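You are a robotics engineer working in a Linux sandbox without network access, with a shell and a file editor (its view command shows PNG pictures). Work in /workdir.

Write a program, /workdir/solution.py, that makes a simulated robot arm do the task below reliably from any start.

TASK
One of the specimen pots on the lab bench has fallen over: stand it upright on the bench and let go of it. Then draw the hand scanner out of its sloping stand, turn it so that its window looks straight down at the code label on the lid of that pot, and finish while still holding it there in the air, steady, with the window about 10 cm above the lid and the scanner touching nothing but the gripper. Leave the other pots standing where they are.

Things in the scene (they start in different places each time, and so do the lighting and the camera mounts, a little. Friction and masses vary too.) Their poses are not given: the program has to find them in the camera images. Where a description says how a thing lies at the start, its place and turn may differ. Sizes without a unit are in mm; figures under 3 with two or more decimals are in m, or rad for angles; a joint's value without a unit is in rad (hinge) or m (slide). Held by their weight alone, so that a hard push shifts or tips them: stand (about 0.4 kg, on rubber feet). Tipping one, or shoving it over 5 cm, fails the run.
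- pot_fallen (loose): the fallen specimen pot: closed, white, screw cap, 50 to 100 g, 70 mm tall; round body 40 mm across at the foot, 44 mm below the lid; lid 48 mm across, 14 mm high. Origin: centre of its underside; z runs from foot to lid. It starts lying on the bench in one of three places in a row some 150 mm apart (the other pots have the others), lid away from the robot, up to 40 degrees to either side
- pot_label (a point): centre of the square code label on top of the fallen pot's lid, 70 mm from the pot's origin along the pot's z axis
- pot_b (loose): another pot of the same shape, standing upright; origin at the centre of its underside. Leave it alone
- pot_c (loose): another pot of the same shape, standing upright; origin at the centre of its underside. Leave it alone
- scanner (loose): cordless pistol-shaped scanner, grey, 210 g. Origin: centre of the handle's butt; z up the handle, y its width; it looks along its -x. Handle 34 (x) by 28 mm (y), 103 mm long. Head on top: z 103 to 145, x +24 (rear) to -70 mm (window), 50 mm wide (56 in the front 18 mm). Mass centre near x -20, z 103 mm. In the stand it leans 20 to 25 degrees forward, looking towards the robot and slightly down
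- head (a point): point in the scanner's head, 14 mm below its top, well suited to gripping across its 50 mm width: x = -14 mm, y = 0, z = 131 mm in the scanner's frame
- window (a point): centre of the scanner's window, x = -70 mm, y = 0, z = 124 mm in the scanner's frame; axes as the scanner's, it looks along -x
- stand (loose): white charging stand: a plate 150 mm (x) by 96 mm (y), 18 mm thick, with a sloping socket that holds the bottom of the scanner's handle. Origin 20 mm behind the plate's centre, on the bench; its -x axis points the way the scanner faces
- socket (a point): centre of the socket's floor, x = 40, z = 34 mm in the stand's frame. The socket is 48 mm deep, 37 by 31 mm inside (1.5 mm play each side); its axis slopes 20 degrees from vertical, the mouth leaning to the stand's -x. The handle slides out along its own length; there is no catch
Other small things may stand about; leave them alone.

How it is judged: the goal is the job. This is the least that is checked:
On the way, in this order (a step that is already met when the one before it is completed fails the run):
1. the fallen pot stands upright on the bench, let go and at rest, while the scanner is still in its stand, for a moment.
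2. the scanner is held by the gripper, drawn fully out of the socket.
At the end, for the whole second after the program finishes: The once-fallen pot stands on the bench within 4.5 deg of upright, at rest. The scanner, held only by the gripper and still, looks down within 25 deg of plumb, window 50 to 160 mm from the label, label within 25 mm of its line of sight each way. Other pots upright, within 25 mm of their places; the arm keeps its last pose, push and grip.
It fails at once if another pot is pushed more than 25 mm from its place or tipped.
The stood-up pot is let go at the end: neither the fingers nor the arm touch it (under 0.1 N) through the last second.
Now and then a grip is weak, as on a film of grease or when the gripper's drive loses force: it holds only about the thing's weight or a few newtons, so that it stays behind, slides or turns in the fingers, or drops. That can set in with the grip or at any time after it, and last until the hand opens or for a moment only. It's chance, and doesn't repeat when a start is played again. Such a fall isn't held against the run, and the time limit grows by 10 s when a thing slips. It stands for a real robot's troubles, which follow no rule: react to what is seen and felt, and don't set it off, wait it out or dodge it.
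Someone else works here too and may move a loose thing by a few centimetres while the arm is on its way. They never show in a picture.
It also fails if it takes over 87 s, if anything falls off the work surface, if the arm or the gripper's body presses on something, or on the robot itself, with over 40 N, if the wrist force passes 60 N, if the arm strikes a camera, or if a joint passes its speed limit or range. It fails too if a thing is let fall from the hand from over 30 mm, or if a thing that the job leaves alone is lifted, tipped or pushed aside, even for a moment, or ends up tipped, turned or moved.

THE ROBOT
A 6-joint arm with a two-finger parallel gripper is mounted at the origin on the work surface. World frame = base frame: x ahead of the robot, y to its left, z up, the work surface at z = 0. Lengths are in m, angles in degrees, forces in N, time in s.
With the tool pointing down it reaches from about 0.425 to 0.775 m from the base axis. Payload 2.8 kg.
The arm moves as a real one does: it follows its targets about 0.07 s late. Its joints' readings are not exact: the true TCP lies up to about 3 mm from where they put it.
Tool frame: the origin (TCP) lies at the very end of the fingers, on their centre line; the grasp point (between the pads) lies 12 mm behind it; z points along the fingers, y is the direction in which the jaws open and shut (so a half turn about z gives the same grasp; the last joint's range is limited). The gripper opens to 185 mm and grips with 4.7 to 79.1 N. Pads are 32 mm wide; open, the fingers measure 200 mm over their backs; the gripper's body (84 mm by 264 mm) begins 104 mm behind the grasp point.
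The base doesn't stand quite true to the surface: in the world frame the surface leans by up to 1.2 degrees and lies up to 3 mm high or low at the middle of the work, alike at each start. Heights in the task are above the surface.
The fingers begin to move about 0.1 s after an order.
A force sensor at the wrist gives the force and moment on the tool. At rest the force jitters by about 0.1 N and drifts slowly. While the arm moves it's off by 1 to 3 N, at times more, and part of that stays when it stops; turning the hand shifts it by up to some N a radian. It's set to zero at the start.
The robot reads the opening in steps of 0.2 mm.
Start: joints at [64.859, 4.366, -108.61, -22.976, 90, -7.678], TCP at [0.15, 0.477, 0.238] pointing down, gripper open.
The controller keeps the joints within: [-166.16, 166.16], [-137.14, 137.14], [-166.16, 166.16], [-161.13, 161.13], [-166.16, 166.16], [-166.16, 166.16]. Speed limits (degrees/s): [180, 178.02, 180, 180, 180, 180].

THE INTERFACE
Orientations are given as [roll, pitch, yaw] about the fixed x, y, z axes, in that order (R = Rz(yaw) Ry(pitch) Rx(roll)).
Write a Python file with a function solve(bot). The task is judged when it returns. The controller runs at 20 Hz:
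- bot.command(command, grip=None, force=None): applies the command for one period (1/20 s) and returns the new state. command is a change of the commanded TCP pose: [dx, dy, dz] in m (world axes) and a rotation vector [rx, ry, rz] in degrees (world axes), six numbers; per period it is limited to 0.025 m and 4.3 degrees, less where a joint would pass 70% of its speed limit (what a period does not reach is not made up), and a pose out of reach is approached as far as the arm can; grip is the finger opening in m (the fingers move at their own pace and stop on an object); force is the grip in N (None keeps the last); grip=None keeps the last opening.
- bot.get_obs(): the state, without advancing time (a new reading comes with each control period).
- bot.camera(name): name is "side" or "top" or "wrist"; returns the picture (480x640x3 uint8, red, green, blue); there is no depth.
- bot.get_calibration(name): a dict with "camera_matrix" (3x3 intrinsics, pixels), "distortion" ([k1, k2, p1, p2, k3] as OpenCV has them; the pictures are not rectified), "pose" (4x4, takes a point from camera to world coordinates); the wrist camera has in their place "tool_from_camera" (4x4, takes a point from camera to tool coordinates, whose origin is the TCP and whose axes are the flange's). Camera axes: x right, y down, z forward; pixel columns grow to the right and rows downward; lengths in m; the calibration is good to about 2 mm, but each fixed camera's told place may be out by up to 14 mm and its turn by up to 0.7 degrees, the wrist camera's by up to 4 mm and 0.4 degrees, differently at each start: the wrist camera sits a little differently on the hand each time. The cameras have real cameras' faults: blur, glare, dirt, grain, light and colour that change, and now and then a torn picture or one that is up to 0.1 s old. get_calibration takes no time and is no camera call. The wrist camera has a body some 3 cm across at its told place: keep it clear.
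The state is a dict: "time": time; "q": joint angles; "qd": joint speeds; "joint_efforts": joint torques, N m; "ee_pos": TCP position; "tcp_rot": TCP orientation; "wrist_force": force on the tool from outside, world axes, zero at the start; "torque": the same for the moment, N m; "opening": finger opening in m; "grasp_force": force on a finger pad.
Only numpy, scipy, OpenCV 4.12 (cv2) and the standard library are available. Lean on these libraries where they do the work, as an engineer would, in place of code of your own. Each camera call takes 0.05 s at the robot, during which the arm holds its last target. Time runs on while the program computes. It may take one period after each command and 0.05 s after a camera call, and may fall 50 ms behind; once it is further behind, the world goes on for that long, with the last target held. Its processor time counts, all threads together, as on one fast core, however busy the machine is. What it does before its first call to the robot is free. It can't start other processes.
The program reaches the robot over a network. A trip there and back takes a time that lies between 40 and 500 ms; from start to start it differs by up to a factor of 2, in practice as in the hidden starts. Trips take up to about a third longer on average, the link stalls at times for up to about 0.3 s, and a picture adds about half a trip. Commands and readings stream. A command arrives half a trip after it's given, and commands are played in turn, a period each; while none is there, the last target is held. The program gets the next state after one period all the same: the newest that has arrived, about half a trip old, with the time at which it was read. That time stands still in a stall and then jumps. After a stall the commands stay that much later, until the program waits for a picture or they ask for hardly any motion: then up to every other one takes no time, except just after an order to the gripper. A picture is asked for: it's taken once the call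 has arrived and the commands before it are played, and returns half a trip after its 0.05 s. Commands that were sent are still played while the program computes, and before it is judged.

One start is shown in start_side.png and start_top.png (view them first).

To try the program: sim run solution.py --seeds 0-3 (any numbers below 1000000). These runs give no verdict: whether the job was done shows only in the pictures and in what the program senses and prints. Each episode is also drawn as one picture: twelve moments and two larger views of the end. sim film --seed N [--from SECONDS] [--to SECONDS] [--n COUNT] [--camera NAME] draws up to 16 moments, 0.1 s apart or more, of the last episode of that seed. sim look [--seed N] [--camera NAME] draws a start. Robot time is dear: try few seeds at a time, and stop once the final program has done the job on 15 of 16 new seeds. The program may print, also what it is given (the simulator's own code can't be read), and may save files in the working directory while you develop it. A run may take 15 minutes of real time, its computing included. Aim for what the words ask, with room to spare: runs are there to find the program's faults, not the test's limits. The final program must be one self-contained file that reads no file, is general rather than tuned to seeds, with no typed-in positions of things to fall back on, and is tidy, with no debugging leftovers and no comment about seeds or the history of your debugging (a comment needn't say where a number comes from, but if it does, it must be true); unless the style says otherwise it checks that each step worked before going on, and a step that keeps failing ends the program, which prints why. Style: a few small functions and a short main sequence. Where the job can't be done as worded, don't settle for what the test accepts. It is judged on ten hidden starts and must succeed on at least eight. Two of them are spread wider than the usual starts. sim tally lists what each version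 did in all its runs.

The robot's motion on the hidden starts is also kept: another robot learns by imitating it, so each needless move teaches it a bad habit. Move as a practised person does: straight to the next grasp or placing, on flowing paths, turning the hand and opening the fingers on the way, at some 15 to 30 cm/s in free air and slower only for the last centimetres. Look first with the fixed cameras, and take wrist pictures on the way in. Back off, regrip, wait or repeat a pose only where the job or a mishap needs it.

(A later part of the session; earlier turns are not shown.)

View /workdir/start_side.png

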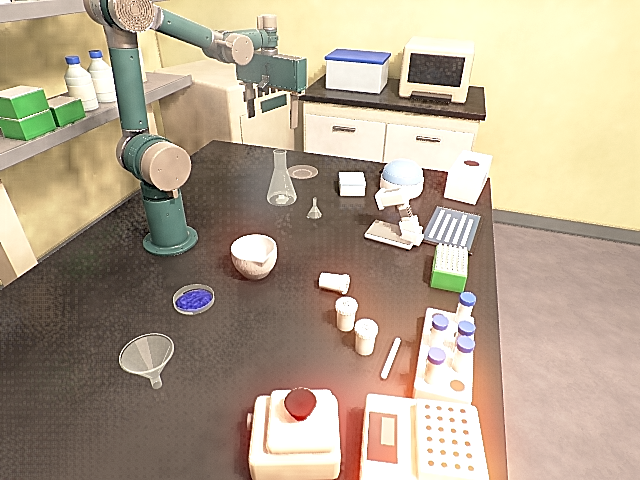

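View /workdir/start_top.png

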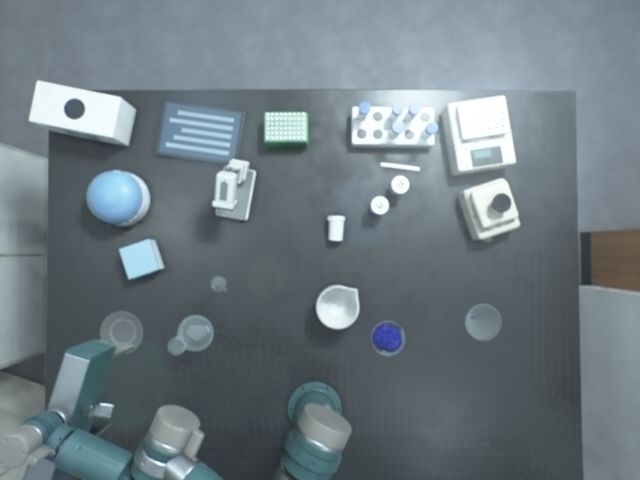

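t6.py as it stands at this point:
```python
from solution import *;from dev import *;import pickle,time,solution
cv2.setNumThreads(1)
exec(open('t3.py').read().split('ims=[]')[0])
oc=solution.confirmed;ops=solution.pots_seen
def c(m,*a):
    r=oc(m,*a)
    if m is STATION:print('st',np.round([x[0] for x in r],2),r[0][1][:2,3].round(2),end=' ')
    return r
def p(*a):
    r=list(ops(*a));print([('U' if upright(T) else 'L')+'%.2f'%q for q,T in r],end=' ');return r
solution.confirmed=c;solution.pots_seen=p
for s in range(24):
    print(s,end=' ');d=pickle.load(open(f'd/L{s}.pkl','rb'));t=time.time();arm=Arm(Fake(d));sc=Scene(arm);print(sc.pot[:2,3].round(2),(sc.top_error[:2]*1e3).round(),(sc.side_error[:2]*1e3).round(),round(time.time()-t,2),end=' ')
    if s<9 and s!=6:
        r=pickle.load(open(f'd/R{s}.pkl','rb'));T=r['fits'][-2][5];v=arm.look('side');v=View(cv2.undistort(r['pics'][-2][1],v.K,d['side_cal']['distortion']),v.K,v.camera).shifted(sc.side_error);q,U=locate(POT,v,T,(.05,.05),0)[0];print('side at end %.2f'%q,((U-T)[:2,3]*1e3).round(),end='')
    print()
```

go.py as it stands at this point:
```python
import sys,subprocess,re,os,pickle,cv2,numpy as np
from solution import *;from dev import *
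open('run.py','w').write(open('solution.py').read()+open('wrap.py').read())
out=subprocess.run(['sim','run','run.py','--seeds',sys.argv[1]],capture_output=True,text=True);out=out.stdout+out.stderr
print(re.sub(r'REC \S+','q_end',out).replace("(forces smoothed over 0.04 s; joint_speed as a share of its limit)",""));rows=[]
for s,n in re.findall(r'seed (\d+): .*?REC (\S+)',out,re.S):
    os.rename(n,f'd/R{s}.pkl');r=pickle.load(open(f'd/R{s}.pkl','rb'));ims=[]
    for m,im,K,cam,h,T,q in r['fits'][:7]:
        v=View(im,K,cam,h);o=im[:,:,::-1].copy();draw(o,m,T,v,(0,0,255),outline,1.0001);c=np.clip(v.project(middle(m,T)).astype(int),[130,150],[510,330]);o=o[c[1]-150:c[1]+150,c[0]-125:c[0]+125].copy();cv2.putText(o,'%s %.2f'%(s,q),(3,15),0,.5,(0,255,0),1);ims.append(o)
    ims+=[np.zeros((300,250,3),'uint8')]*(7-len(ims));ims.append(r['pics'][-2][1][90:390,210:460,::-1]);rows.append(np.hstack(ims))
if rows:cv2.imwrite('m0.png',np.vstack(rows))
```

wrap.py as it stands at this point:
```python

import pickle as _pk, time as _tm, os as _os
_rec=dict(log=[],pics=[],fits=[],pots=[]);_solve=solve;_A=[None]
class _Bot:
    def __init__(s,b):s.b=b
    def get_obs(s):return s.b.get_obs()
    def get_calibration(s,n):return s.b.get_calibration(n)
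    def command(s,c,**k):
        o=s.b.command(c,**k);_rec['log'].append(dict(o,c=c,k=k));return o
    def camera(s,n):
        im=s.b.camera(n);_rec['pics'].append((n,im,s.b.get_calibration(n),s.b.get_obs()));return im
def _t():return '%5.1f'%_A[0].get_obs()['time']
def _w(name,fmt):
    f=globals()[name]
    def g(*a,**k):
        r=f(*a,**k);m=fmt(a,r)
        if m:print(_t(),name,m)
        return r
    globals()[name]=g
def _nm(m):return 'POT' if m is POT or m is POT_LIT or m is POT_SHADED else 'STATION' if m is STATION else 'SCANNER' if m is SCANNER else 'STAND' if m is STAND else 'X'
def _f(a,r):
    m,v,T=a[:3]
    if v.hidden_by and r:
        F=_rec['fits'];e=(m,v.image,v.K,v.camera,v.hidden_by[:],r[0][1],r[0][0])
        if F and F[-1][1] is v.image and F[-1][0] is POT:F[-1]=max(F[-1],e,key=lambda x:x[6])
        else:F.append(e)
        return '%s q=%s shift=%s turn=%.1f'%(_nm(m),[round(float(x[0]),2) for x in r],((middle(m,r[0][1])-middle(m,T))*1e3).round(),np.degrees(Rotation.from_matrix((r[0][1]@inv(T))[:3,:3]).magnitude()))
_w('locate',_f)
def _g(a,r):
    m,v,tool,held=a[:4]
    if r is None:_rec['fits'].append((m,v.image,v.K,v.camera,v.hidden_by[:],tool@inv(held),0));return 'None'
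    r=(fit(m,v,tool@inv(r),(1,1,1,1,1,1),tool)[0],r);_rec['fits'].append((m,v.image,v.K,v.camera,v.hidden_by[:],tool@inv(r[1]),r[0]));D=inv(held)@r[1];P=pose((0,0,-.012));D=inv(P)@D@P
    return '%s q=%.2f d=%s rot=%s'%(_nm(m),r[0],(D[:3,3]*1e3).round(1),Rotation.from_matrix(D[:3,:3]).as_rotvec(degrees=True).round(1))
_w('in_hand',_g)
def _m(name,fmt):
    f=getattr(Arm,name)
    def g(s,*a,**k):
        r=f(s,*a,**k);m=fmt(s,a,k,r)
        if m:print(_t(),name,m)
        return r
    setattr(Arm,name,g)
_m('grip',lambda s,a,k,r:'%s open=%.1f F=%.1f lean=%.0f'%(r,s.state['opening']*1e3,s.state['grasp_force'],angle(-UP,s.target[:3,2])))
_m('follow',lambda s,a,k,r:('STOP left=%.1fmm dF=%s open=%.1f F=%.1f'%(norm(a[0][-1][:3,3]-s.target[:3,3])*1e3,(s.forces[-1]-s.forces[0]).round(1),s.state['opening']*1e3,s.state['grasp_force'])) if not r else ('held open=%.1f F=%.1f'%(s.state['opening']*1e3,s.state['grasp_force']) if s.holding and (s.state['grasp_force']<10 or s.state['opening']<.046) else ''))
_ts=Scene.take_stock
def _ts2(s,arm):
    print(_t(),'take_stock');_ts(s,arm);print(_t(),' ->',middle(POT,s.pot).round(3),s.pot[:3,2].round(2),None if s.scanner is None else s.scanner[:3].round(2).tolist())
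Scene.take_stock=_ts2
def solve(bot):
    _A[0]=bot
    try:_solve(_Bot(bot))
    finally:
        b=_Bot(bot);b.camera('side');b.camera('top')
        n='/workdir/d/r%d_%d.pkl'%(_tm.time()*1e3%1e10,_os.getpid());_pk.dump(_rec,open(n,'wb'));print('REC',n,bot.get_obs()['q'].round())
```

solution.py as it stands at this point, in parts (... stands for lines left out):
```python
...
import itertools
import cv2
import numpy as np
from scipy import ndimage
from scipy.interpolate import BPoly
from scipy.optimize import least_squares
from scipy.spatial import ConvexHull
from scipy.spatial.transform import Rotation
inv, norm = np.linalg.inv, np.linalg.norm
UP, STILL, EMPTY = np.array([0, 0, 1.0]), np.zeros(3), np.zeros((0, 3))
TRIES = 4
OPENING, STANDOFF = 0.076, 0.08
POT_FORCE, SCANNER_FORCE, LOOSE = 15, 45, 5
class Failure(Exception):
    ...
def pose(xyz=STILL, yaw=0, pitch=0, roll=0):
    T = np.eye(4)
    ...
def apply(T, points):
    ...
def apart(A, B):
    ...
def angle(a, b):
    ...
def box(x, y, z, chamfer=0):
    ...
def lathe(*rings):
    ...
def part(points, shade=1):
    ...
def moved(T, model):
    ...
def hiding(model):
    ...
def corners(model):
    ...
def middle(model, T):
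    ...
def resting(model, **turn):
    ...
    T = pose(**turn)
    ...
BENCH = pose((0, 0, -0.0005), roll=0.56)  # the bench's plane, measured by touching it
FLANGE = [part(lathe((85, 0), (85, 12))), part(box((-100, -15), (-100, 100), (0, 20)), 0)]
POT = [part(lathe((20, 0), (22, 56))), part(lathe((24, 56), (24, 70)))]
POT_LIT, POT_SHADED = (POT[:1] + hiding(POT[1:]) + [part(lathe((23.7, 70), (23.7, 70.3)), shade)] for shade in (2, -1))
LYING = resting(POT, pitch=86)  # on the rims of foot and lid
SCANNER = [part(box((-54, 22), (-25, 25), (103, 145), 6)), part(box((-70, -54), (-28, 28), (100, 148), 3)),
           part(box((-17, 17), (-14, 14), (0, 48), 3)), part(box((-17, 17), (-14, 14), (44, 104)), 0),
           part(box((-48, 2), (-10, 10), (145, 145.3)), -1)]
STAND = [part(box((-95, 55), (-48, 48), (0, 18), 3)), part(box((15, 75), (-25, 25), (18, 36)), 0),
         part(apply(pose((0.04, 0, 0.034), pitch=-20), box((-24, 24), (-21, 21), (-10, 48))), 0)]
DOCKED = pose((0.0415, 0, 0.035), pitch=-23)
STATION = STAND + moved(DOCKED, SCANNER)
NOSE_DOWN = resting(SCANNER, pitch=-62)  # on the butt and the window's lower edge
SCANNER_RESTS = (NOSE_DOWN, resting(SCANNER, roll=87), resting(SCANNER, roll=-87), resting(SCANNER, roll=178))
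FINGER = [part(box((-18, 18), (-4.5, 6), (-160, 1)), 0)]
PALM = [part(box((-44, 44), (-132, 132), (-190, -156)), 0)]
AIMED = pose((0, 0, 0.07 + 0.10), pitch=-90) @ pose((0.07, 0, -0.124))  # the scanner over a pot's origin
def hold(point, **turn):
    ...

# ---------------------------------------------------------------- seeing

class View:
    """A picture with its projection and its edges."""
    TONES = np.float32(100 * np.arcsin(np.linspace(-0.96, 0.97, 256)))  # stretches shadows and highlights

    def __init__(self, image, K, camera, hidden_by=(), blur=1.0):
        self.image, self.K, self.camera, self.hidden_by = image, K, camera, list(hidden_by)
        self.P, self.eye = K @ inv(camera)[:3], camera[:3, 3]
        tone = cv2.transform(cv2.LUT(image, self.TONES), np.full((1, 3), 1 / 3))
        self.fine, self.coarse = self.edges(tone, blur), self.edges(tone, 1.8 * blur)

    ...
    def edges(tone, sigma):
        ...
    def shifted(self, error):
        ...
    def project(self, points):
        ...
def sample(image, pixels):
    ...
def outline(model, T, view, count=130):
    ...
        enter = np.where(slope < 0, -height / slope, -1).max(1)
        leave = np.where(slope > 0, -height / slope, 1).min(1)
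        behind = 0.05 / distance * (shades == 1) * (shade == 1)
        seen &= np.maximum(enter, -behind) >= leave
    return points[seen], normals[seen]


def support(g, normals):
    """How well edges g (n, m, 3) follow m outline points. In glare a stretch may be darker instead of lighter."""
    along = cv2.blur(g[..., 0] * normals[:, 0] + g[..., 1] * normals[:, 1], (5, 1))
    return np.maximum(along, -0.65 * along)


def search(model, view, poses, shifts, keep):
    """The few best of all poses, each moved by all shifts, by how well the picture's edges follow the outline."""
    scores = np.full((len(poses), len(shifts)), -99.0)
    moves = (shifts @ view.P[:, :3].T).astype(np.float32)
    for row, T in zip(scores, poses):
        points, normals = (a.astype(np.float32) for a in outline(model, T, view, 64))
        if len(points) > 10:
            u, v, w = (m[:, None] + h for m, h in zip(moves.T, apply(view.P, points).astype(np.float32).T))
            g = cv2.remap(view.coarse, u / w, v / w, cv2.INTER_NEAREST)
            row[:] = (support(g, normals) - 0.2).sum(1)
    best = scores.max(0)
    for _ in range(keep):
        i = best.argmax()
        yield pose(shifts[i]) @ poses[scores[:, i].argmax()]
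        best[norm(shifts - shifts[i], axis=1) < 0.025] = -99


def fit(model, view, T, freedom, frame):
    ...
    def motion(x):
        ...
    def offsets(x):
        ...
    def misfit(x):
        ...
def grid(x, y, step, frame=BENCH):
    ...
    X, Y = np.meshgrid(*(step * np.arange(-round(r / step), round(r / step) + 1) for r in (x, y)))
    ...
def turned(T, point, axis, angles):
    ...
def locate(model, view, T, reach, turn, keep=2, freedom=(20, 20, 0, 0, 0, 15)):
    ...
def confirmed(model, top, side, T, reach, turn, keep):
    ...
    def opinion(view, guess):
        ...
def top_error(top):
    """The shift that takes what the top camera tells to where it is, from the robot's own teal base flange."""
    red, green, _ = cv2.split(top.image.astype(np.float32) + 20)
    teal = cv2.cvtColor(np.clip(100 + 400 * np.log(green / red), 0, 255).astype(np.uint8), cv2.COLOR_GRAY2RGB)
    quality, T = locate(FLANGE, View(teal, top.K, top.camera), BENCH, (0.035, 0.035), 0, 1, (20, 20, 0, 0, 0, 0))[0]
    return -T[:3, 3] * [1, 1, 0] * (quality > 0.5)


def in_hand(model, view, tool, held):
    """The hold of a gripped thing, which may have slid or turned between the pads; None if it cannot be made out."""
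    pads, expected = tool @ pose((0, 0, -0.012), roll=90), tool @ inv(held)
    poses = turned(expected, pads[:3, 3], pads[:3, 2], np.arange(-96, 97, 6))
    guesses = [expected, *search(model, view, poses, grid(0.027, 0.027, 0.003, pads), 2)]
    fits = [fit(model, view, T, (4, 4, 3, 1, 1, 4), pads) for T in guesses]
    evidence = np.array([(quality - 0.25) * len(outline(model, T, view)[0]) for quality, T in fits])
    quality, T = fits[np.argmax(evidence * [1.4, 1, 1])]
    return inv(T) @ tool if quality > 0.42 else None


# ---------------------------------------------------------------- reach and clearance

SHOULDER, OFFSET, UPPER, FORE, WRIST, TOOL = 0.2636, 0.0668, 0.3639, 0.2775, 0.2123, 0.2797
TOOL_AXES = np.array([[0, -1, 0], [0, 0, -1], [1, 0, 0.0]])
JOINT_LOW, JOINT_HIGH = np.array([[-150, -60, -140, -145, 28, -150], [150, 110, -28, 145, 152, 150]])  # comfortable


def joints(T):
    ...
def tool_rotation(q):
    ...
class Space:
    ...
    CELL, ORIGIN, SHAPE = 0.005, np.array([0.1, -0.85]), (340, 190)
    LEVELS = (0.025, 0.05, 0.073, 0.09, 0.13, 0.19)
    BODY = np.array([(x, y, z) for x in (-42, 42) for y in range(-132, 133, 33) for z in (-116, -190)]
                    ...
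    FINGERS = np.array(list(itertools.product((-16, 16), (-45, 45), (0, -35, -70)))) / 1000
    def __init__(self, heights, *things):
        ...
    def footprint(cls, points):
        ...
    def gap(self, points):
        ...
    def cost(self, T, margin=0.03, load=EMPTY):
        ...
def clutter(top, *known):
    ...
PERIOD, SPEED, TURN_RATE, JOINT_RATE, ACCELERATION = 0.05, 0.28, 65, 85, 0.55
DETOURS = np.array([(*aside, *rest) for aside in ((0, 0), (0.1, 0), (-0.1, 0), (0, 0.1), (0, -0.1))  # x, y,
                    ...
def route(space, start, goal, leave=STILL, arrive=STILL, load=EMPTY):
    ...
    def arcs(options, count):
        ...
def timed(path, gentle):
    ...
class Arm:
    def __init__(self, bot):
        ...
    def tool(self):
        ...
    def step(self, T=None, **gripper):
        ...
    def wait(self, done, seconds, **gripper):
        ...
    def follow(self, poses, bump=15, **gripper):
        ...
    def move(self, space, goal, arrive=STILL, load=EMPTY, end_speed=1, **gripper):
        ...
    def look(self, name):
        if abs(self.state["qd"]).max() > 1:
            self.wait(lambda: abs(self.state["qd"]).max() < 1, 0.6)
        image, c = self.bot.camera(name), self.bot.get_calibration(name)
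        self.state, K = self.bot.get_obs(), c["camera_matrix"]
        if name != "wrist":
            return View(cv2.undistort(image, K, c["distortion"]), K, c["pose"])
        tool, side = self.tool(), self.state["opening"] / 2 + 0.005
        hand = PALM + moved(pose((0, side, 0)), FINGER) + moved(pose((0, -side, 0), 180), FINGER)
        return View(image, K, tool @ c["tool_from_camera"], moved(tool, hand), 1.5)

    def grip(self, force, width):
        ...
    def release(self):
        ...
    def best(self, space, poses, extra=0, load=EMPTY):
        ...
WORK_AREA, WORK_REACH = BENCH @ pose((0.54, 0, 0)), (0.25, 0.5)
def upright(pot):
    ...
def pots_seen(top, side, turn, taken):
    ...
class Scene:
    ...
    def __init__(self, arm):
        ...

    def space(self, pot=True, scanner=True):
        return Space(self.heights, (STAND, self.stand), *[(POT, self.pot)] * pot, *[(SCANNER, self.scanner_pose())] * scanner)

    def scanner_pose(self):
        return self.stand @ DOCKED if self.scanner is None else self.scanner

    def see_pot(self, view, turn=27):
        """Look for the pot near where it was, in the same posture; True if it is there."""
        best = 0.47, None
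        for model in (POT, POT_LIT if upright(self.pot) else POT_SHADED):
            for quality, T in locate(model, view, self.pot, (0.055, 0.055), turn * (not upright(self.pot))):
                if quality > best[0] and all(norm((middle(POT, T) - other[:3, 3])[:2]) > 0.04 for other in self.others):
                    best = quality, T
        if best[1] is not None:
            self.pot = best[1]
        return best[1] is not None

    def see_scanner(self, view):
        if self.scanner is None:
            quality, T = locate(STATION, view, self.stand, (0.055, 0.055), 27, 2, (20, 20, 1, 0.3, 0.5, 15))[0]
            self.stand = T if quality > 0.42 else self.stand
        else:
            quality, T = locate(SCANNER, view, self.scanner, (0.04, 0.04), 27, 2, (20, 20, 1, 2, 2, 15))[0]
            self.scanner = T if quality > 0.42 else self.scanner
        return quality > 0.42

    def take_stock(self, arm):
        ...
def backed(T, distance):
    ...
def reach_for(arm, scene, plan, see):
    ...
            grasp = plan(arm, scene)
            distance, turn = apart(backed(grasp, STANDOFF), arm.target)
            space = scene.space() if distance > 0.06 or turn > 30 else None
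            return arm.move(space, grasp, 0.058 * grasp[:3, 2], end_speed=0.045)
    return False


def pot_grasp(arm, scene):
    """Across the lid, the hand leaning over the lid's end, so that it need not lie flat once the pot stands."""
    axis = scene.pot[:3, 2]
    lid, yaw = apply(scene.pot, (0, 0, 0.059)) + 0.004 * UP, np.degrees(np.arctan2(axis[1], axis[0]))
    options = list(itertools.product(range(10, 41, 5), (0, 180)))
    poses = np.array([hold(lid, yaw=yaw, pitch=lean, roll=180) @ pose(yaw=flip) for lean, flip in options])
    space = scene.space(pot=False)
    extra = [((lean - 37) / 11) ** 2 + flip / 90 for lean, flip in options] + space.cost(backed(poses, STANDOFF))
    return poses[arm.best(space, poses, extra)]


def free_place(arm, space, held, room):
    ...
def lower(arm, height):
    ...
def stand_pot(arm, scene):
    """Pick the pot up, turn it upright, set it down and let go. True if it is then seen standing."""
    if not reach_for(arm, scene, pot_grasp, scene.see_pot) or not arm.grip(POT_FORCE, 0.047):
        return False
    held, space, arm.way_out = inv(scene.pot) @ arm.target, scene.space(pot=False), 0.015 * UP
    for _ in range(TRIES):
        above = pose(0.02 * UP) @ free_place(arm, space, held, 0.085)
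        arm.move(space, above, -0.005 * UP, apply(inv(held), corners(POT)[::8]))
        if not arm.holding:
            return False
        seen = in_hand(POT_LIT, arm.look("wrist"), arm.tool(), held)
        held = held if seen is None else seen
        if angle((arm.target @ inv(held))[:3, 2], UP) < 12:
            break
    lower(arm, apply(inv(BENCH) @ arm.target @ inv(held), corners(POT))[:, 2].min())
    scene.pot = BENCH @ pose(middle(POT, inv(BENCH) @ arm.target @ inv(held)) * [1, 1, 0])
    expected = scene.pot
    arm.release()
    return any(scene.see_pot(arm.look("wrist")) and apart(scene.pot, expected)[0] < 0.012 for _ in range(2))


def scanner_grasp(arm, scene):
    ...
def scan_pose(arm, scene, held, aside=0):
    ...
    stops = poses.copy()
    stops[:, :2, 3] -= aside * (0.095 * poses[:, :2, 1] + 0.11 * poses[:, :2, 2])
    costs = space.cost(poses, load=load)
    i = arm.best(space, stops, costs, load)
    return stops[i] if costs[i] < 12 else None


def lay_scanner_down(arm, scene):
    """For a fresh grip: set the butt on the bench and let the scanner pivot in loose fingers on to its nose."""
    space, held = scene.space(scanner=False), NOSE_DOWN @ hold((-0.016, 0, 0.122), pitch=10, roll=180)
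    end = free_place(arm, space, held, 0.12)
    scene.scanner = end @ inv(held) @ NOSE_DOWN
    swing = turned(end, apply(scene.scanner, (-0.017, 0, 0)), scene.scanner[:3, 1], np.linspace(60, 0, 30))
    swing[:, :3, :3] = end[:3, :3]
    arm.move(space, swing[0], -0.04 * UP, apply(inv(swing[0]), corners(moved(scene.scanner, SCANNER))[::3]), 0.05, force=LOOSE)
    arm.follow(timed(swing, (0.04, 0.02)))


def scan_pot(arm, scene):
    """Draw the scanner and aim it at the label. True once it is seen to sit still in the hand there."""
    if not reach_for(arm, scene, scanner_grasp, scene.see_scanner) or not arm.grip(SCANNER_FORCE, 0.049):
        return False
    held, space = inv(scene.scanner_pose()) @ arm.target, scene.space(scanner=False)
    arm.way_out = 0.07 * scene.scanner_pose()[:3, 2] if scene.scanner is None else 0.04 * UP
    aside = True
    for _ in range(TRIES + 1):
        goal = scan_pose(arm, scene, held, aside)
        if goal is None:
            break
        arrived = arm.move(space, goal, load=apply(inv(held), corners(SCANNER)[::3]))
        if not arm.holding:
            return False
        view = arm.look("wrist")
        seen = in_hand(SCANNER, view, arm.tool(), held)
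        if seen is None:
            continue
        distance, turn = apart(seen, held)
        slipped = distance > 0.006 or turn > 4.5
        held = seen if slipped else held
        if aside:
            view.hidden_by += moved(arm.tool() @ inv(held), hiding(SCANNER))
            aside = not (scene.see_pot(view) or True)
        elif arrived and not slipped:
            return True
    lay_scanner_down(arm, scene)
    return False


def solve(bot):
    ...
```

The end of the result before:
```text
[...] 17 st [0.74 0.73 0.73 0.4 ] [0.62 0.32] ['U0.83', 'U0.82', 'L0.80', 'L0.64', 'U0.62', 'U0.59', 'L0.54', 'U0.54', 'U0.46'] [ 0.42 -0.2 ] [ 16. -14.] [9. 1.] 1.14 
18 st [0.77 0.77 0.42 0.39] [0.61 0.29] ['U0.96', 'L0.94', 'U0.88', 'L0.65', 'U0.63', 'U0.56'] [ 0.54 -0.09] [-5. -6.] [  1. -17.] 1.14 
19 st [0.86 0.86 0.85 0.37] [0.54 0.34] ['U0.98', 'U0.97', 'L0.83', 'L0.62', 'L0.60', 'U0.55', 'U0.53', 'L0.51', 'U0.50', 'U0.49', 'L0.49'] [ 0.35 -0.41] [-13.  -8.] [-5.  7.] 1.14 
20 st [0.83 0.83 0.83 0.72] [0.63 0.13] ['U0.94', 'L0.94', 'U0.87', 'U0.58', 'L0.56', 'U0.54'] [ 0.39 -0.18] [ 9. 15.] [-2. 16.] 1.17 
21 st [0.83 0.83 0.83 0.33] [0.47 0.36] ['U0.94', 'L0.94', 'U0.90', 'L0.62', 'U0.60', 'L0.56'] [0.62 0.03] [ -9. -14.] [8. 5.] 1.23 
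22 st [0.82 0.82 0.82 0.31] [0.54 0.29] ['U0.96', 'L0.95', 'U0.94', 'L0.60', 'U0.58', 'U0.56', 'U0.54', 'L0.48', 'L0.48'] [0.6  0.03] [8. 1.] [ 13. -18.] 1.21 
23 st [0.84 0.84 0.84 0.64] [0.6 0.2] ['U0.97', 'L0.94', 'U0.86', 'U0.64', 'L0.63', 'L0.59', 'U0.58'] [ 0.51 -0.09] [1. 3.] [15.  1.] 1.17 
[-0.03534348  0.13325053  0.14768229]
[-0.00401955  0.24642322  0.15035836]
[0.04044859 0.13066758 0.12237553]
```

```bash
cd /workdir; python3 - <<'E'
s=open('solution.py').read()
def rep(a,b):
    global s
    assert a in s,a
    s=s.replace(a,b)
rep("hidden_by=(), blur=1.0):","hidden_by=(), blur=1.0, reversal=0.2):")
rep("        self.P, self.eye =","        self.reversal = reversal  # what an edge counts that is dark on light, as in glare\n        self.P, self.eye =")
rep('''def support(g, normals):
    """How well edges g (n, m, 3) follow m outline points. In glare a stretch may be darker instead of lighter."""''','''def support(view, g, normals):
    """How well n trial samples g (n, m, 3) of the edges follow an outline of m points."""''')
rep("-0.65 * along","-view.reversal * along");rep("support(g, normals)","support(view, g, normals)")
rep("moved(tool, hand), 1.5)","moved(tool, hand), 1.5, 0.65)")
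rep('''        hand = PALM''','''        if apart(tool, self.target)[0] > 0.004:  # the controller has cut a command short
            self.target = tool
        hand = PALM''')
a=s.index("    def see_pot(");b=s.index("    def see_scanner")
s=s[:a]+'''    def see_pot(self, view, needed=0.47):
        """Look for the pot near where it was, in the same posture; True if it is there."""
        guess, best = self.pot, needed
        for model, turn in [(POT, 0), (POT_LIT, 0)] if upright(guess) else [(POT, 27), (POT_SHADED, 27), (POT, 180)]:
            for quality, T in locate(model, view, guess, (0.055, 0.055), turn):
                if quality > best and all(norm((middle(POT, T) - other[:3, 3])[:2]) > 0.04 for other in self.others):
                    best, self.pot = quality, T
            if best > max(needed, 0.72):
                break
        return best > needed

'''+s[b:]
a=s.index("    aside = True\n");b=s.index("    lay_scanner_down(arm, scene)\n    return False")
s=s[:a]+'''    for stop in range(TRIES + 1):
        goal, aimed_at = scan_pose(arm, scene, held, aside=stop == 0), scene.pot
        if goal is None:
            break
        arrived = arm.move(space, goal, load=apply(inv(held), corners(SCANNER)[::3]))
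        if not arm.holding:
            return False
        view, seen = in_hand(SCANNER, arm, held)
        distance, turn = apart(seen, held)
        slipped = distance > 0.006 or turn > 4.5
        held = seen if slipped else held
        if stop == 0:
            view.hidden_by += moved(arm.tool() @ inv(held), hiding(SCANNER))
            scene.see_pot(view, 0.55)
        elif arrived and not slipped:
            scene.see_pot(arm.look("side").shifted(scene.side_error), 0.75)
            if apart(scene.pot, aimed_at)[0] < 0.016 and arm.state["opening"] > 0.02:
                return True
'''+s[b:]
a=s.index("def in_hand(");b=s.index("# ---------------------------------------------------------------- reach")
s=s[:a]+s[b:]
rep("def pot_grasp(",'''def in_hand(model, arm, held):
    """A wrist picture and the hold that it shows: a gripped thing may slide or turn between the pads."""
    for _ in range(2):
        view, tool = arm.look("wrist"), arm.tool()
        pads, expected = tool @ pose((0, 0, -0.012), roll=90), tool @ inv(held)
        poses = turned(expected, pads[:3, 3], pads[:3, 2], np.arange(-96, 97, 6))
        guesses = [expected, *search(model, view, poses, grid(0.027, 0.027, 0.003, pads), 2)]
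        fits = [fit(model, view, T, (4, 4, 3, 1, 1, 4), pads) for T in guesses]
        evidence = np.array([(quality - 0.25) * len(outline(model, T, view)[0]) for quality, T in fits])
        quality, T = fits[np.argmax(evidence * [1.4, 1, 1])]
        if quality > 0.45:
            return view, inv(T) @ tool
    print("The wrist picture is unclear; going by the fingers, the hold is unchanged.")
    return view, held


def pot_grasp(''')
rep('''        seen = in_hand(POT_LIT, arm.look("wrist"), arm.tool(), held)
        held = held if seen is None else seen
''','''        _, held = in_hand(POT_LIT, arm, held)
''')
open('solution.py','w').write(s)
w=open('wrap.py').read()
a=w.index("    m,v,tool,held=a[:4]");b=w.index("_rec['fits'].append((m,v.image,v.K,v.camera,v.hidden_by[:],tool@inv(r[1])")
w=w[:a]+"    m,arm,held=a;v=r[0];tool=arm.tool();r=(fit(m,v,tool@inv(r[1]),(1,1,1,1,1,1),tool)[0],r[1]);"+w[b:]
w=w.replace("    if v.hidden_by and r:","    if not v.hidden_by and len(a)>3 and a[3]==(0.055,0.055):return 'side q=%.2f %s'%(r[0][0],((r[0][1]-T)[:2,3]*1e3).round())\n    if v.hidden_by and r:")
open('wrap.py','w').write(w)
E
OMP_NUM_THREADS=1 python3 t6.py | cut -c1-200
python3 - <<'E'
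import pickle,numpy as np
np.set_printoptions(linewidth=200)
for s in (0,3,4,7,8):
    r=pickle.load(open(f'/workdir/d/R{s}.pkl','rb'));L=r['log'];t=[p[3]['time'] for p in r['pics'] if p[0]=='wrist'][1]
    F=np.array([o['wrist_force'] for o in L]);d=np.r_[[0]*5,np.linalg.norm(F[5:]-F[:-5],axis=1)];T=np.array([o['time'] for o in L]);print(d[(T>t)&(T<t+1.8)].round(1),d.max().round(1))
E
```

```bash
cd /workdir; python3 go.py 5,6,9,11,12,16,19,21
```

View /workdir/m0.png

```text
0 st [0.7  0.7  0.7  0.22] [0.47 0.25] ['L0.85', 'U0.81', 'U0.67', 'U0.64', 'U0.56', 'U0.55', 'L0.50', 'L0.49'] [0.5  0.12] [-5. -9.] [ 8. -8.] 1.58 side at end 0.64 [ 5. -1.]
1 st [0.75 0.75 0.39 0.27] [0.57 0.32] ['U0.95', 'U0.95', 'L0.91', 'L0.55', 'U0.54', 'U0.49', 'L0.48'] [ 0.39 -0.24] [ 11. -18.] [-4. 12.] 1.17 side at end 0.63 [-3.  4.]
2 st [0.81 0.81 0.66 0.36] [0.56 0.18] ['U0.95', 'L0.92', 'U0.92', 'L0.57', 'U0.56', 'L0.51', 'U0.50'] [ 0.53 -0.21] [-11.  -5.] [-11. -11.] 1.12 side at end 0.63 [ 2. -5.]
3 st [0.71 0.71 0.58 0.25] [0.57 0.32] ['U0.95', 'U0.91', 'L0.87', 'U0.61', 'L0.58', 'U0.46'] [ 0.52 -0.43] [2. 9.] [-6.  3.] 1.12 side at end 0.93 [2. 3.]
4 st [0.83 0.83 0.83 0.73] [0.61 0.29] ['U0.96', 'L0.95', 'U0.88', 'U0.65', 'U0.62', 'L0.60', 'L0.52'] [ 0.51 -0.23] [11. -8.] [4. 2.] 1.13 side at end 0.90 [-3. -0.]
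5 st [0.73 0.72 0.56 0.33] [0.65 0.25] ['L0.82', 'U0.80', 'U0.73', 'L0.53', 'U0.53', 'U0.50', 'U0.49', 'L0.47'] [0.43 0.09] [-1. -7.] [  5. -14.] 1.07 side at end 0.59 [ 50. -44.]
6 st [0.77 0.76 0.76 0.49] [0.64 0.3 ] ['U0.96', 'L0.90', 'U0.84', 'U0.59', 'U0.52', 'U0.52'] [0.48 0.05] [11.  9.] [ 2. -8.] 1.06 
7 st [0.82 0.82 0.62 0.42] [0.58 0.23] ['U0.96', 'L0.96', 'U0.93', 'L0.64', 'U0.60', 'L0.59', 'L0.57', 'U0.55', 'U0.53', 'L0.46'] [0.58 0.07] [-1.  7.] [ 9. -3.] 1.06 side at end 0.96 [-1.  5.]
8 st [0.84 0.84 0.84 0.45] [0.55 0.3 ] ['U0.97', 'L0.93', 'U0.89', 'L0.57', 'U0.56', 'L0.56'] [ 0.46 -0.14] [2. 4.] [4. 8.] 1.07 side at end 0.93 [ 1. -7.]
9 st [0.73 0.73 0.57 0.4 ] [0.66 0.31] ['L0.83', 'U0.75', 'U0.73', 'L0.64', 'U0.60', 'U0.57', 'U0.57', 'U0.54', 'L0.52'] [0.58 0.06] [-14. -10.] [12. -5.] 1.04 
10 st [0.74 0.73 0.73 0.53] [0.58 0.38] ['L0.90', 'U0.89', 'U0.79', 'L0.61', 'U0.54', 'U0.48', 'U0.47'] [0.51 0.01] [ 4. -6.] [ 10. -28.] 1.04 
11 st [0.79 0.78 0.78 0.77] [0.46 0.15] ['L0.95', 'U0.92', 'U0.91', 'L0.61', 'L0.56', 'U0.54'] [ 0.55 -0.11] [0. 0.] [-13.  -8.] 1.04 
12 st [0.84 0.84 0.36 0.29] [0.53 0.37] ['U0.94', 'U0.94', 'L0.93', 'U0.65', 'L0.59', 'L0.52'] [0.62 0.11] [ -1. -12.] [ 11. -11.] 1.05 
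13 st [0.74 0.74 0.31 0.31] [0.56 0.32] ['U0.85', 'L0.84', 'U0.81', 'U0.61', 'U0.56', 'L0.54', 'L0.51', 'L0.49'] [0.47 0.05] [-10. -11.] [ 13. -12.] 1.04 
14 st [0.81 0.81 0.66 0.42] [0.59 0.17] ['U0.97', 'U0.97', 'L0.94', 'L0.61', 'L0.54', 'U0.53', 'L0.52', 'U0.51'] [ 0.43 -0.28] [ 3. -7.] [ 0. 20.] 1.05 
15 st [0.84 0.84 0.83 0.4 ] [0.59 0.16] ['U0.97', 'L0.94', 'U0.92', 'L0.63', 'U0.58', 'L0.57', 'U0.46'] [ 0.48 -0.25] [ 3. -4.] [ 4. -3.] 1.06 
16 st [0.85 0.85 0.85 0.33] [0.59 0.37] ['U0.97', 'U0.92', 'L0.88', 'U0.61', 'L0.60', 'L0.56'] [ 0.45 -0.09] [11. 10.] [-1.  9.] 1.11 
17 st [0.72 0.72 0.7  0.49] [0.62 0.32] ['L0.76', 'U0.76', 'U0.75', 'L0.64', 'U0.62', 'U0.58', 'L0.52', 'U0.51', 'U0.46'] [ 0.42 -0.2 ] [ 16. -14.] [10.  1.] 1.08 
18 st [0.76 0.75 0.56 0.31] [0.61 0.29] ['U0.96', 'L0.94', 'U0.88', 'U0.62', 'L0.61', 'U0.56', 'U0.53', 'L0.52', 'L0.47'] [ 0.54 -0.09] [-5. -6.] [  1. -17.] 1.12 
19 st [0.86 0.86 0.79 0.24] [0.54 0.34] ['U0.98', 'U0.97', 'L0.82', 'L0.61', 'L0.58', 'L0.56', 'U0.54', 'U0.54', 'U0.51', 'L0.50', 'U0.50'] [ 0.35 -0.41] [-13.  -8.] [-5.  7.] 1.05 
20 st [0.83 0.83 0.83 0.72] [0.63 0.13] ['U0.94', 'L0.94', 'U0.87', 'L0.57', 'U0.55', 'L0.55', 'U0.52'] [ 0.39 -0.18] [ 9. 15.] [-2. 16.] 1.2 
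21 st [0.82 0.82 0.82 0.3 ] [0.47 0.36] ['U0.94', 'L0.94', 'U0.90', 'L0.63', 'U0.60', 'L0.55'] [0.62 0.03] [ -9. -14.] [8. 5.] 1.07 
22 st [0.82 0.82 0.79 0.3 ] [0.54 0.29] ['U0.96', 'L0.95', 'U0.94', 'L0.59', 'U0.58', 'U0.55', 'U0.54', 'L0.53'] [0.6  0.03] [8. 1.] [ 13. -18.] 1.06 
23 st [0.84 0.84 0.74 0.63] [0.6 0.2] ['U0.97', 'L0.94', 'U0.86', 'U0.64', 'L0.59', 'L0.58', 'U0.57'] [ 0.51 -0.09] [1. 3.] [15.  1.] 1.08 
[ 1.   0.7  1.8  1.5  1.2  0.2  0.8  1.3  1.8  1.2  0.4  0.9  1.2  1.   0.6  0.2  0.5  0.4  0.6  0.4  0.2  0.6  0.4  0.2  0.5  0.4  0.2  0.3  0.1  0.4  3.5  7.2 10.4  7. ] 10.4
[1.1 0.7 1.5 1.9 1.6 0.3 0.8 1.6 2.1 1.2 0.1 1.  0.7 1.1 0.4 0.4 0.2 0.2 0.3 2.6 3.8 5.4 6.2 2.4 0.9 3.8 4.9 5.6 1.8 1.6 0.8 0.4 0.3 0.5] 6.3
[ 0.4  1.   0.6  0.8  0.5  0.3  0.8  0.9  1.1  0.8  0.8  0.7  0.6  0.7  0.2  0.7  0.5  0.5  0.2  0.3  0.5  0.2  5.9 10.5 13.1 11.6  7.4  5.6  9.5 12.5 11.2  7.2  1.1  0.8] 13.1
[0.6 1.3 1.7 1.4 0.6 0.7 1.3 1.8 1.6 1.4 0.6 0.7 1.  0.9 0.8 0.4 0.3 0.5 0.2 0.3 0.4 0.3 0.4 0.2 0.5 0.8 0.4 3.2 6.5 8.7 5.  3.9 3.3 6.4 8.5 4.7 3.8 0. ] 8.7
[ 0.9  0.7  1.   1.4  0.9  0.7  0.9  0.5  1.2  1.2  1.   0.9  0.3  0.4  0.8  0.5  0.6  0.2  0.4  0.6  0.3  0.4  4.8  9.3 13.5 10.6  7.7  4.2  8.6 12.6 10.1  7.1  1.   0.7] 13.5
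```

```text
seed 5: ran (22.57 s, 2.14 s of it while the program computed)
  peaks : {'wrist_N': 8.21, 'joint_speed': 0.47}
  printed:
      5.3 locate POT q=[0.79, 0.23] shift=[ 7. -0. -0.] turn=0.3
      6.9 grip True open=47.7 F=15.0 lean=40
     10.2 in_hand POT q=0.95 d=[ 0.3 -2.4 -4.5] rot=[-0.8 -0.6 -1.6]
     11.1 follow STOP left=9.3mm dF=[-1.6  0.3  7.7] open=47.7 F=15.0
     11.6 locate POT q=[0.9, 0.22] shift=[ 2. -1. -0.] turn=0.4
     14.6 locate STATION q=[0.77, 0.34] shift=[ 5.  3. -3.] turn=0.7
     16.2 grip True open=49.9 F=44.8 lean=12
     19.3 in_hand SCANNER q=0.81 d=[ 1.9 -2.  -2.6] rot=[-0.5  1.1  0.7]
     19.3 locate POT q=[0.77, 0.28] shift=[-0.  1.  0.] turn=4.6
     20.8 in_hand SCANNER q=0.83 d=[ 1.5 -2.  -2.4] rot=[-0.8  0.7  0.5]
     20.9 locate side q=0.53 [ 44. -19.]
     20.9 locate side q=0.65 [-10.  -3.]
    Done: the pot stands and the scanner is held over its label.
    q_end [  29.   12. -122.  -31.   36.  106.]
seed 6: ran (22.68 s, 2.17 s of it while the program computed)
  peaks : {'wrist_N': 6.19, 'joint_speed': 0.47}
  printed:
      5.1 locate POT q=[0.32, 0.27] shift=[-36.  18.   0.] turn=33.8
      5.2 locate POT q=[0.46, 0.32] shift=[-6. -5. -0.] turn=3.3
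      5.3 locate POT q=[0.46, 0.3] shift=[-34. -13.  -0.] turn=97.8
      5.4 locate POT q=[0.31, 0.24] shift=[-38.  18.   0.] turn=32.0
      5.5 locate POT q=[0.51, 0.36] shift=[-7. -7. -0.] turn=0.1
      5.5 locate POT q=[0.38, 0.36] shift=[-34. -11.  -0.] turn=97.1
      7.0 grip True open=47.7 F=15.0 lean=30
     10.1 in_hand POT q=0.87 d=[-0.3 -2.4  1.9] rot=[-0.4 -0.5 -0.4]
     11.2 follow STOP left=8.1mm dF=[-0.6  0.4  5.8] open=47.7 F=15.0
     11.7 locate POT q=[0.75, 0.23] shift=[ 1. -0. -0.] turn=3.7
     14.9 locate STATION q=[0.43, 0.26] shift=[ -4. -11.  -0.] turn=0.0
     16.4 grip True open=49.7 F=44.8 lean=17
     19.4 in_hand SCANNER q=0.73 d=[ 1.5 -2.1  0.5] rot=[-1.   0.4  0. ]
     19.4 locate POT q=[0.81, 0.0] shift=[1. 1. 0.] turn=8.0
     20.9 in_hand SCANNER q=0.70 d=[ 1.5 -2.2  1.1] rot=[-1.   0.4 -0. ]
     21.1 locate side q=0.95 [10.  2.]
    Done: the pot stands and the scanner is held over its label.
    q_end [  22.   12. -116.  -25.   41.  108.]
seed 9: ran (22.72 s, 1.68 s of it while the program computed)
  peaks : {'wrist_N': 6.04, 'joint_speed': 0.48}; upsets: ['pot_fallen was moved 22 mm at 3.6 s']
  printed:
      4.8 locate POT q=[0.86, 0.37] shift=[-18. -13.  -0.] turn=1.1
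      6.5 grip True open=47.7 F=15.0 lean=25
      9.8 in_hand POT q=0.79 d=[ 0.  -2.7 -0.8] rot=[-0.6 -1.6 -1.8]
     11.0 follow STOP left=6.5mm dF=[-1.2 -0.1  5.8] open=47.7 F=15.0
     11.5 locate POT q=[0.56, 0.44] shift=[-0. -0. -0.] turn=3.1
     11.5 locate POT q=[0.68, 0.39] shift=[ 1. -1. -0.] turn=1.2
     14.8 locate STATION q=[0.63, 0.36] shift=[ 4. -4. -0.] turn=0.0
     16.4 grip True open=49.7 F=44.8 lean=12
     19.4 in_hand SCANNER q=0.62 d=[ 2.7 -2.5 -5.8] rot=[-0.7  1.7  0.2]
     19.4 locate POT q=[0.8, 0.28] shift=[-5.  3.  0.] turn=13.6
     21.0 in_hand SCANNER q=0.70 d=[-0.  -0.2  1.5] rot=[-0.4 -1.3 -0.3]
     21.1 locate side q=0.61 [3. 3.]
     21.1 locate side q=0.61 [ 4. -2.]
    Done: the pot stands and the scanner is held over its label.
    q_end [  22.   25. -105.  -28.   34.  103.]
seed 11: ran (25.22 s, 1.82 s of it while the program computed)
  peaks : {'wrist_N': 11.96, 'joint_speed': 0.42}
  printed:
      5.6 locate POT q=[0.92, 0.36] shift=[11. -0. -0.] turn=0.2
      7.1 grip True open=47.7 F=15.0 lean=25
     10.6 in_hand POT q=0.81 d=[-0.9 -2.8  0.1] rot=[-0.4 -1.5 -1.2]
     12.1 follow STOP left=4.1mm dF=[-2.3  1.5  9.7] open=47.7 F=15.0
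     12.9 locate POT q=[0.79, 0.18] shift=[2. 3. 0.] turn=2.9
     17.1 locate STATION q=[0.69, 0.37] shift=[17. -7. -3.] turn=0.8
     18.6 grip True open=50.1 F=44.8 lean=17
     21.6 in_hand SCANNER q=0.77 d=[ 0.3 -1.9 -2.2] rot=[-0.6  0.8  1.1]
     21.6 locate POT q=[0.85, 0.35] shift=[ -1. -11.  -0.] turn=6.4
     23.3 in_hand SCANNER q=0.74 d=[-0.  -2.  -2.3] rot=[-1.2  0.9  1.1]
     23.5 locate side q=0.95 [-12.   6.]
    Done: the pot stands and the scanner is held over its label.
    q_end [ -42.   19. -119.  -46.  140.  -93.]
seed 12: ran (23.77 s, 1.26 s of it while the program computed)
  peaks : {'wrist_N': 9.36, 'joint_speed': 0.47}
  printed:
      4.8 locate POT q=[0.93, 0.29] shift=[0. 2. 0.] turn=0.3
      6.4 grip True open=47.7 F=15.0 lean=20
     10.0 in_hand POT q=0.90 d=[-0.3 -0.6  0.5] rot=[-0.  -1.2 -0.2]
     11.2 follow STOP left=6.9mm dF=[-1.1 -0.4  6.2] open=47.7 F=15.0
     11.8 locate POT q=[0.86, 0.38] shift=[1. 0. 0.] turn=6.7
     15.2 locate STATION q=[0.71, 0.45] shift=[0. 0. 0.] turn=0.0
     16.8 grip True open=49.7 F=44.9 lean=22
     20.1 in_hand SCANNER q=0.61 d=[-0.8 -0.5 -0.7] rot=[-1.2  0.3 -0.1]
     20.1 locate POT q=[0.63, 0.25] shift=[-0.  2.  0.] turn=2.2
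     20.1 locate POT q=[0.75, 0.22] shift=[-0.  2.  0.] turn=0.1
     21.8 in_hand SCANNER q=0.63 d=[-0.9 -0.5 -0.4] rot=[-0.5  0.  -0.4]
     22.0 locate side q=0.97 [-5. -4.]
    Done: the pot stands and the scanner is held over its label.
    q_end [  18.   27. -108.  -52.   45.   80.]
seed 16: stopped at 5.60 s: the force at the wrist passed 60 N (5.6 s, 1.0 s of it while the program computed)
  peaks : {'wrist_N': 66.35, 'joint_speed': 0.25}; upsets: ['pot_fallen was moved 20 mm at 3.4 s']
  printed:
      5.0 locate POT q=[0.91, 0.35] shift=[15. -5. -0.] turn=1.3
seed 19: ran (27.15 s, 1.87 s of it while the program computed)
  peaks : {'wrist_N': 11.84, 'joint_speed': 0.38}
  printed:
      6.2 locate POT q=[0.93, 0.41] shift=[-3. -6. -0.] turn=0.2
      7.8 grip True open=47.7 F=15.0 lean=15
     11.2 in_hand POT q=0.79 d=[ 0.3  0.8 -3.3] rot=[-0.2 -5.3 -0.6]
     12.6 follow STOP left=4.8mm dF=[0.5 1.9 9.3] open=47.7 F=15.0
     13.2 locate POT q=[0.73, 0.33] shift=[-0. -2. -0.] turn=1.5
     17.9 locate STATION q=[0.88, 0.44] shift=[ 5. -5. -2.] turn=1.8
     19.4 grip True open=49.7 F=45.0 lean=21
     23.5 in_hand SCANNER q=0.56 d=[ 1.9  1.7 -3.2] rot=[ 0.3 -0.1 -0.2]
     23.5 locate POT q=[0.72, 0.25] shift=[6. 0. 0.] turn=3.2
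     25.2 in_hand SCANNER q=0.61 d=[ 1.6  1.7 -3.3] rot=[ 0.3  0.2 -0. ]
     25.4 locate side q=0.95 [-1.  7.]
    Done: the pot stands and the scanner is held over its label.
    q_end [ -36.   21. -120.  -58.   45.   81.]
seed 21: ran (24.32 s, 1.47 s of it while the program computed)
  peaks : {'wrist_N': 14.1, 'joint_speed': 0.41}
  printed:
      5.0 locate POT q=[0.92, 0.29] shift=[-5. -3. -0.] turn=0.3
      6.5 grip True open=47.7 F=15.0 lean=10
     10.0 in_hand POT q=0.82 d=[-0.1 -1.5  0.4] rot=[-0.2 -0.8 -0.7]
     11.2 follow STOP left=7.6mm dF=[-2.7  0.1 10.7] open=47.7 F=15.0
     11.8 locate POT q=[0.8, 0.18] shift=[ 0. -2. -0.] turn=0.8
     15.8 locate STATION q=[0.88, 0.46] shift=[-0. -6. -0.] turn=0.8
     17.4 grip True open=49.7 F=44.8 lean=22
     20.7 in_hand SCANNER q=0.73 d=[ 1.  -1.3 -2.6] rot=[-0.3  0.2  0.1]
     20.7 locate POT q=[0.91, 0.38] shift=[-1. -2. -0.] turn=1.2
     22.4 in_hand SCANNER q=0.71 d=[ 1.8 -1.  -3.7] rot=[-0.1  0.1  0.3]
     22.6 locate side q=0.91 [ 5. -4.]
    Done: the pot stands and the scanner is held over its label.
    q_end [   5.   25. -117.  -62.   46.   76.]
seed 5 drawn, picture: /workdir/pics/film_45_5.png
seed 6 drawn, picture: /workdir/pics/film_45_6.png
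seed 9 drawn, picture: /workdir/pics/film_45_9.png
seed 11 drawn, picture: /workdir/pics/film_45_11.png
seed 12 drawn, picture: /workdir/pics/film_45_12.png
seed 16 drawn, picture: /workdir/pics/film_45_16.png
seed 19 drawn, picture: /workdir/pics/film_45_19.png
seed 21 drawn, picture: /workdir/pics/film_45_21.png
8 run
```

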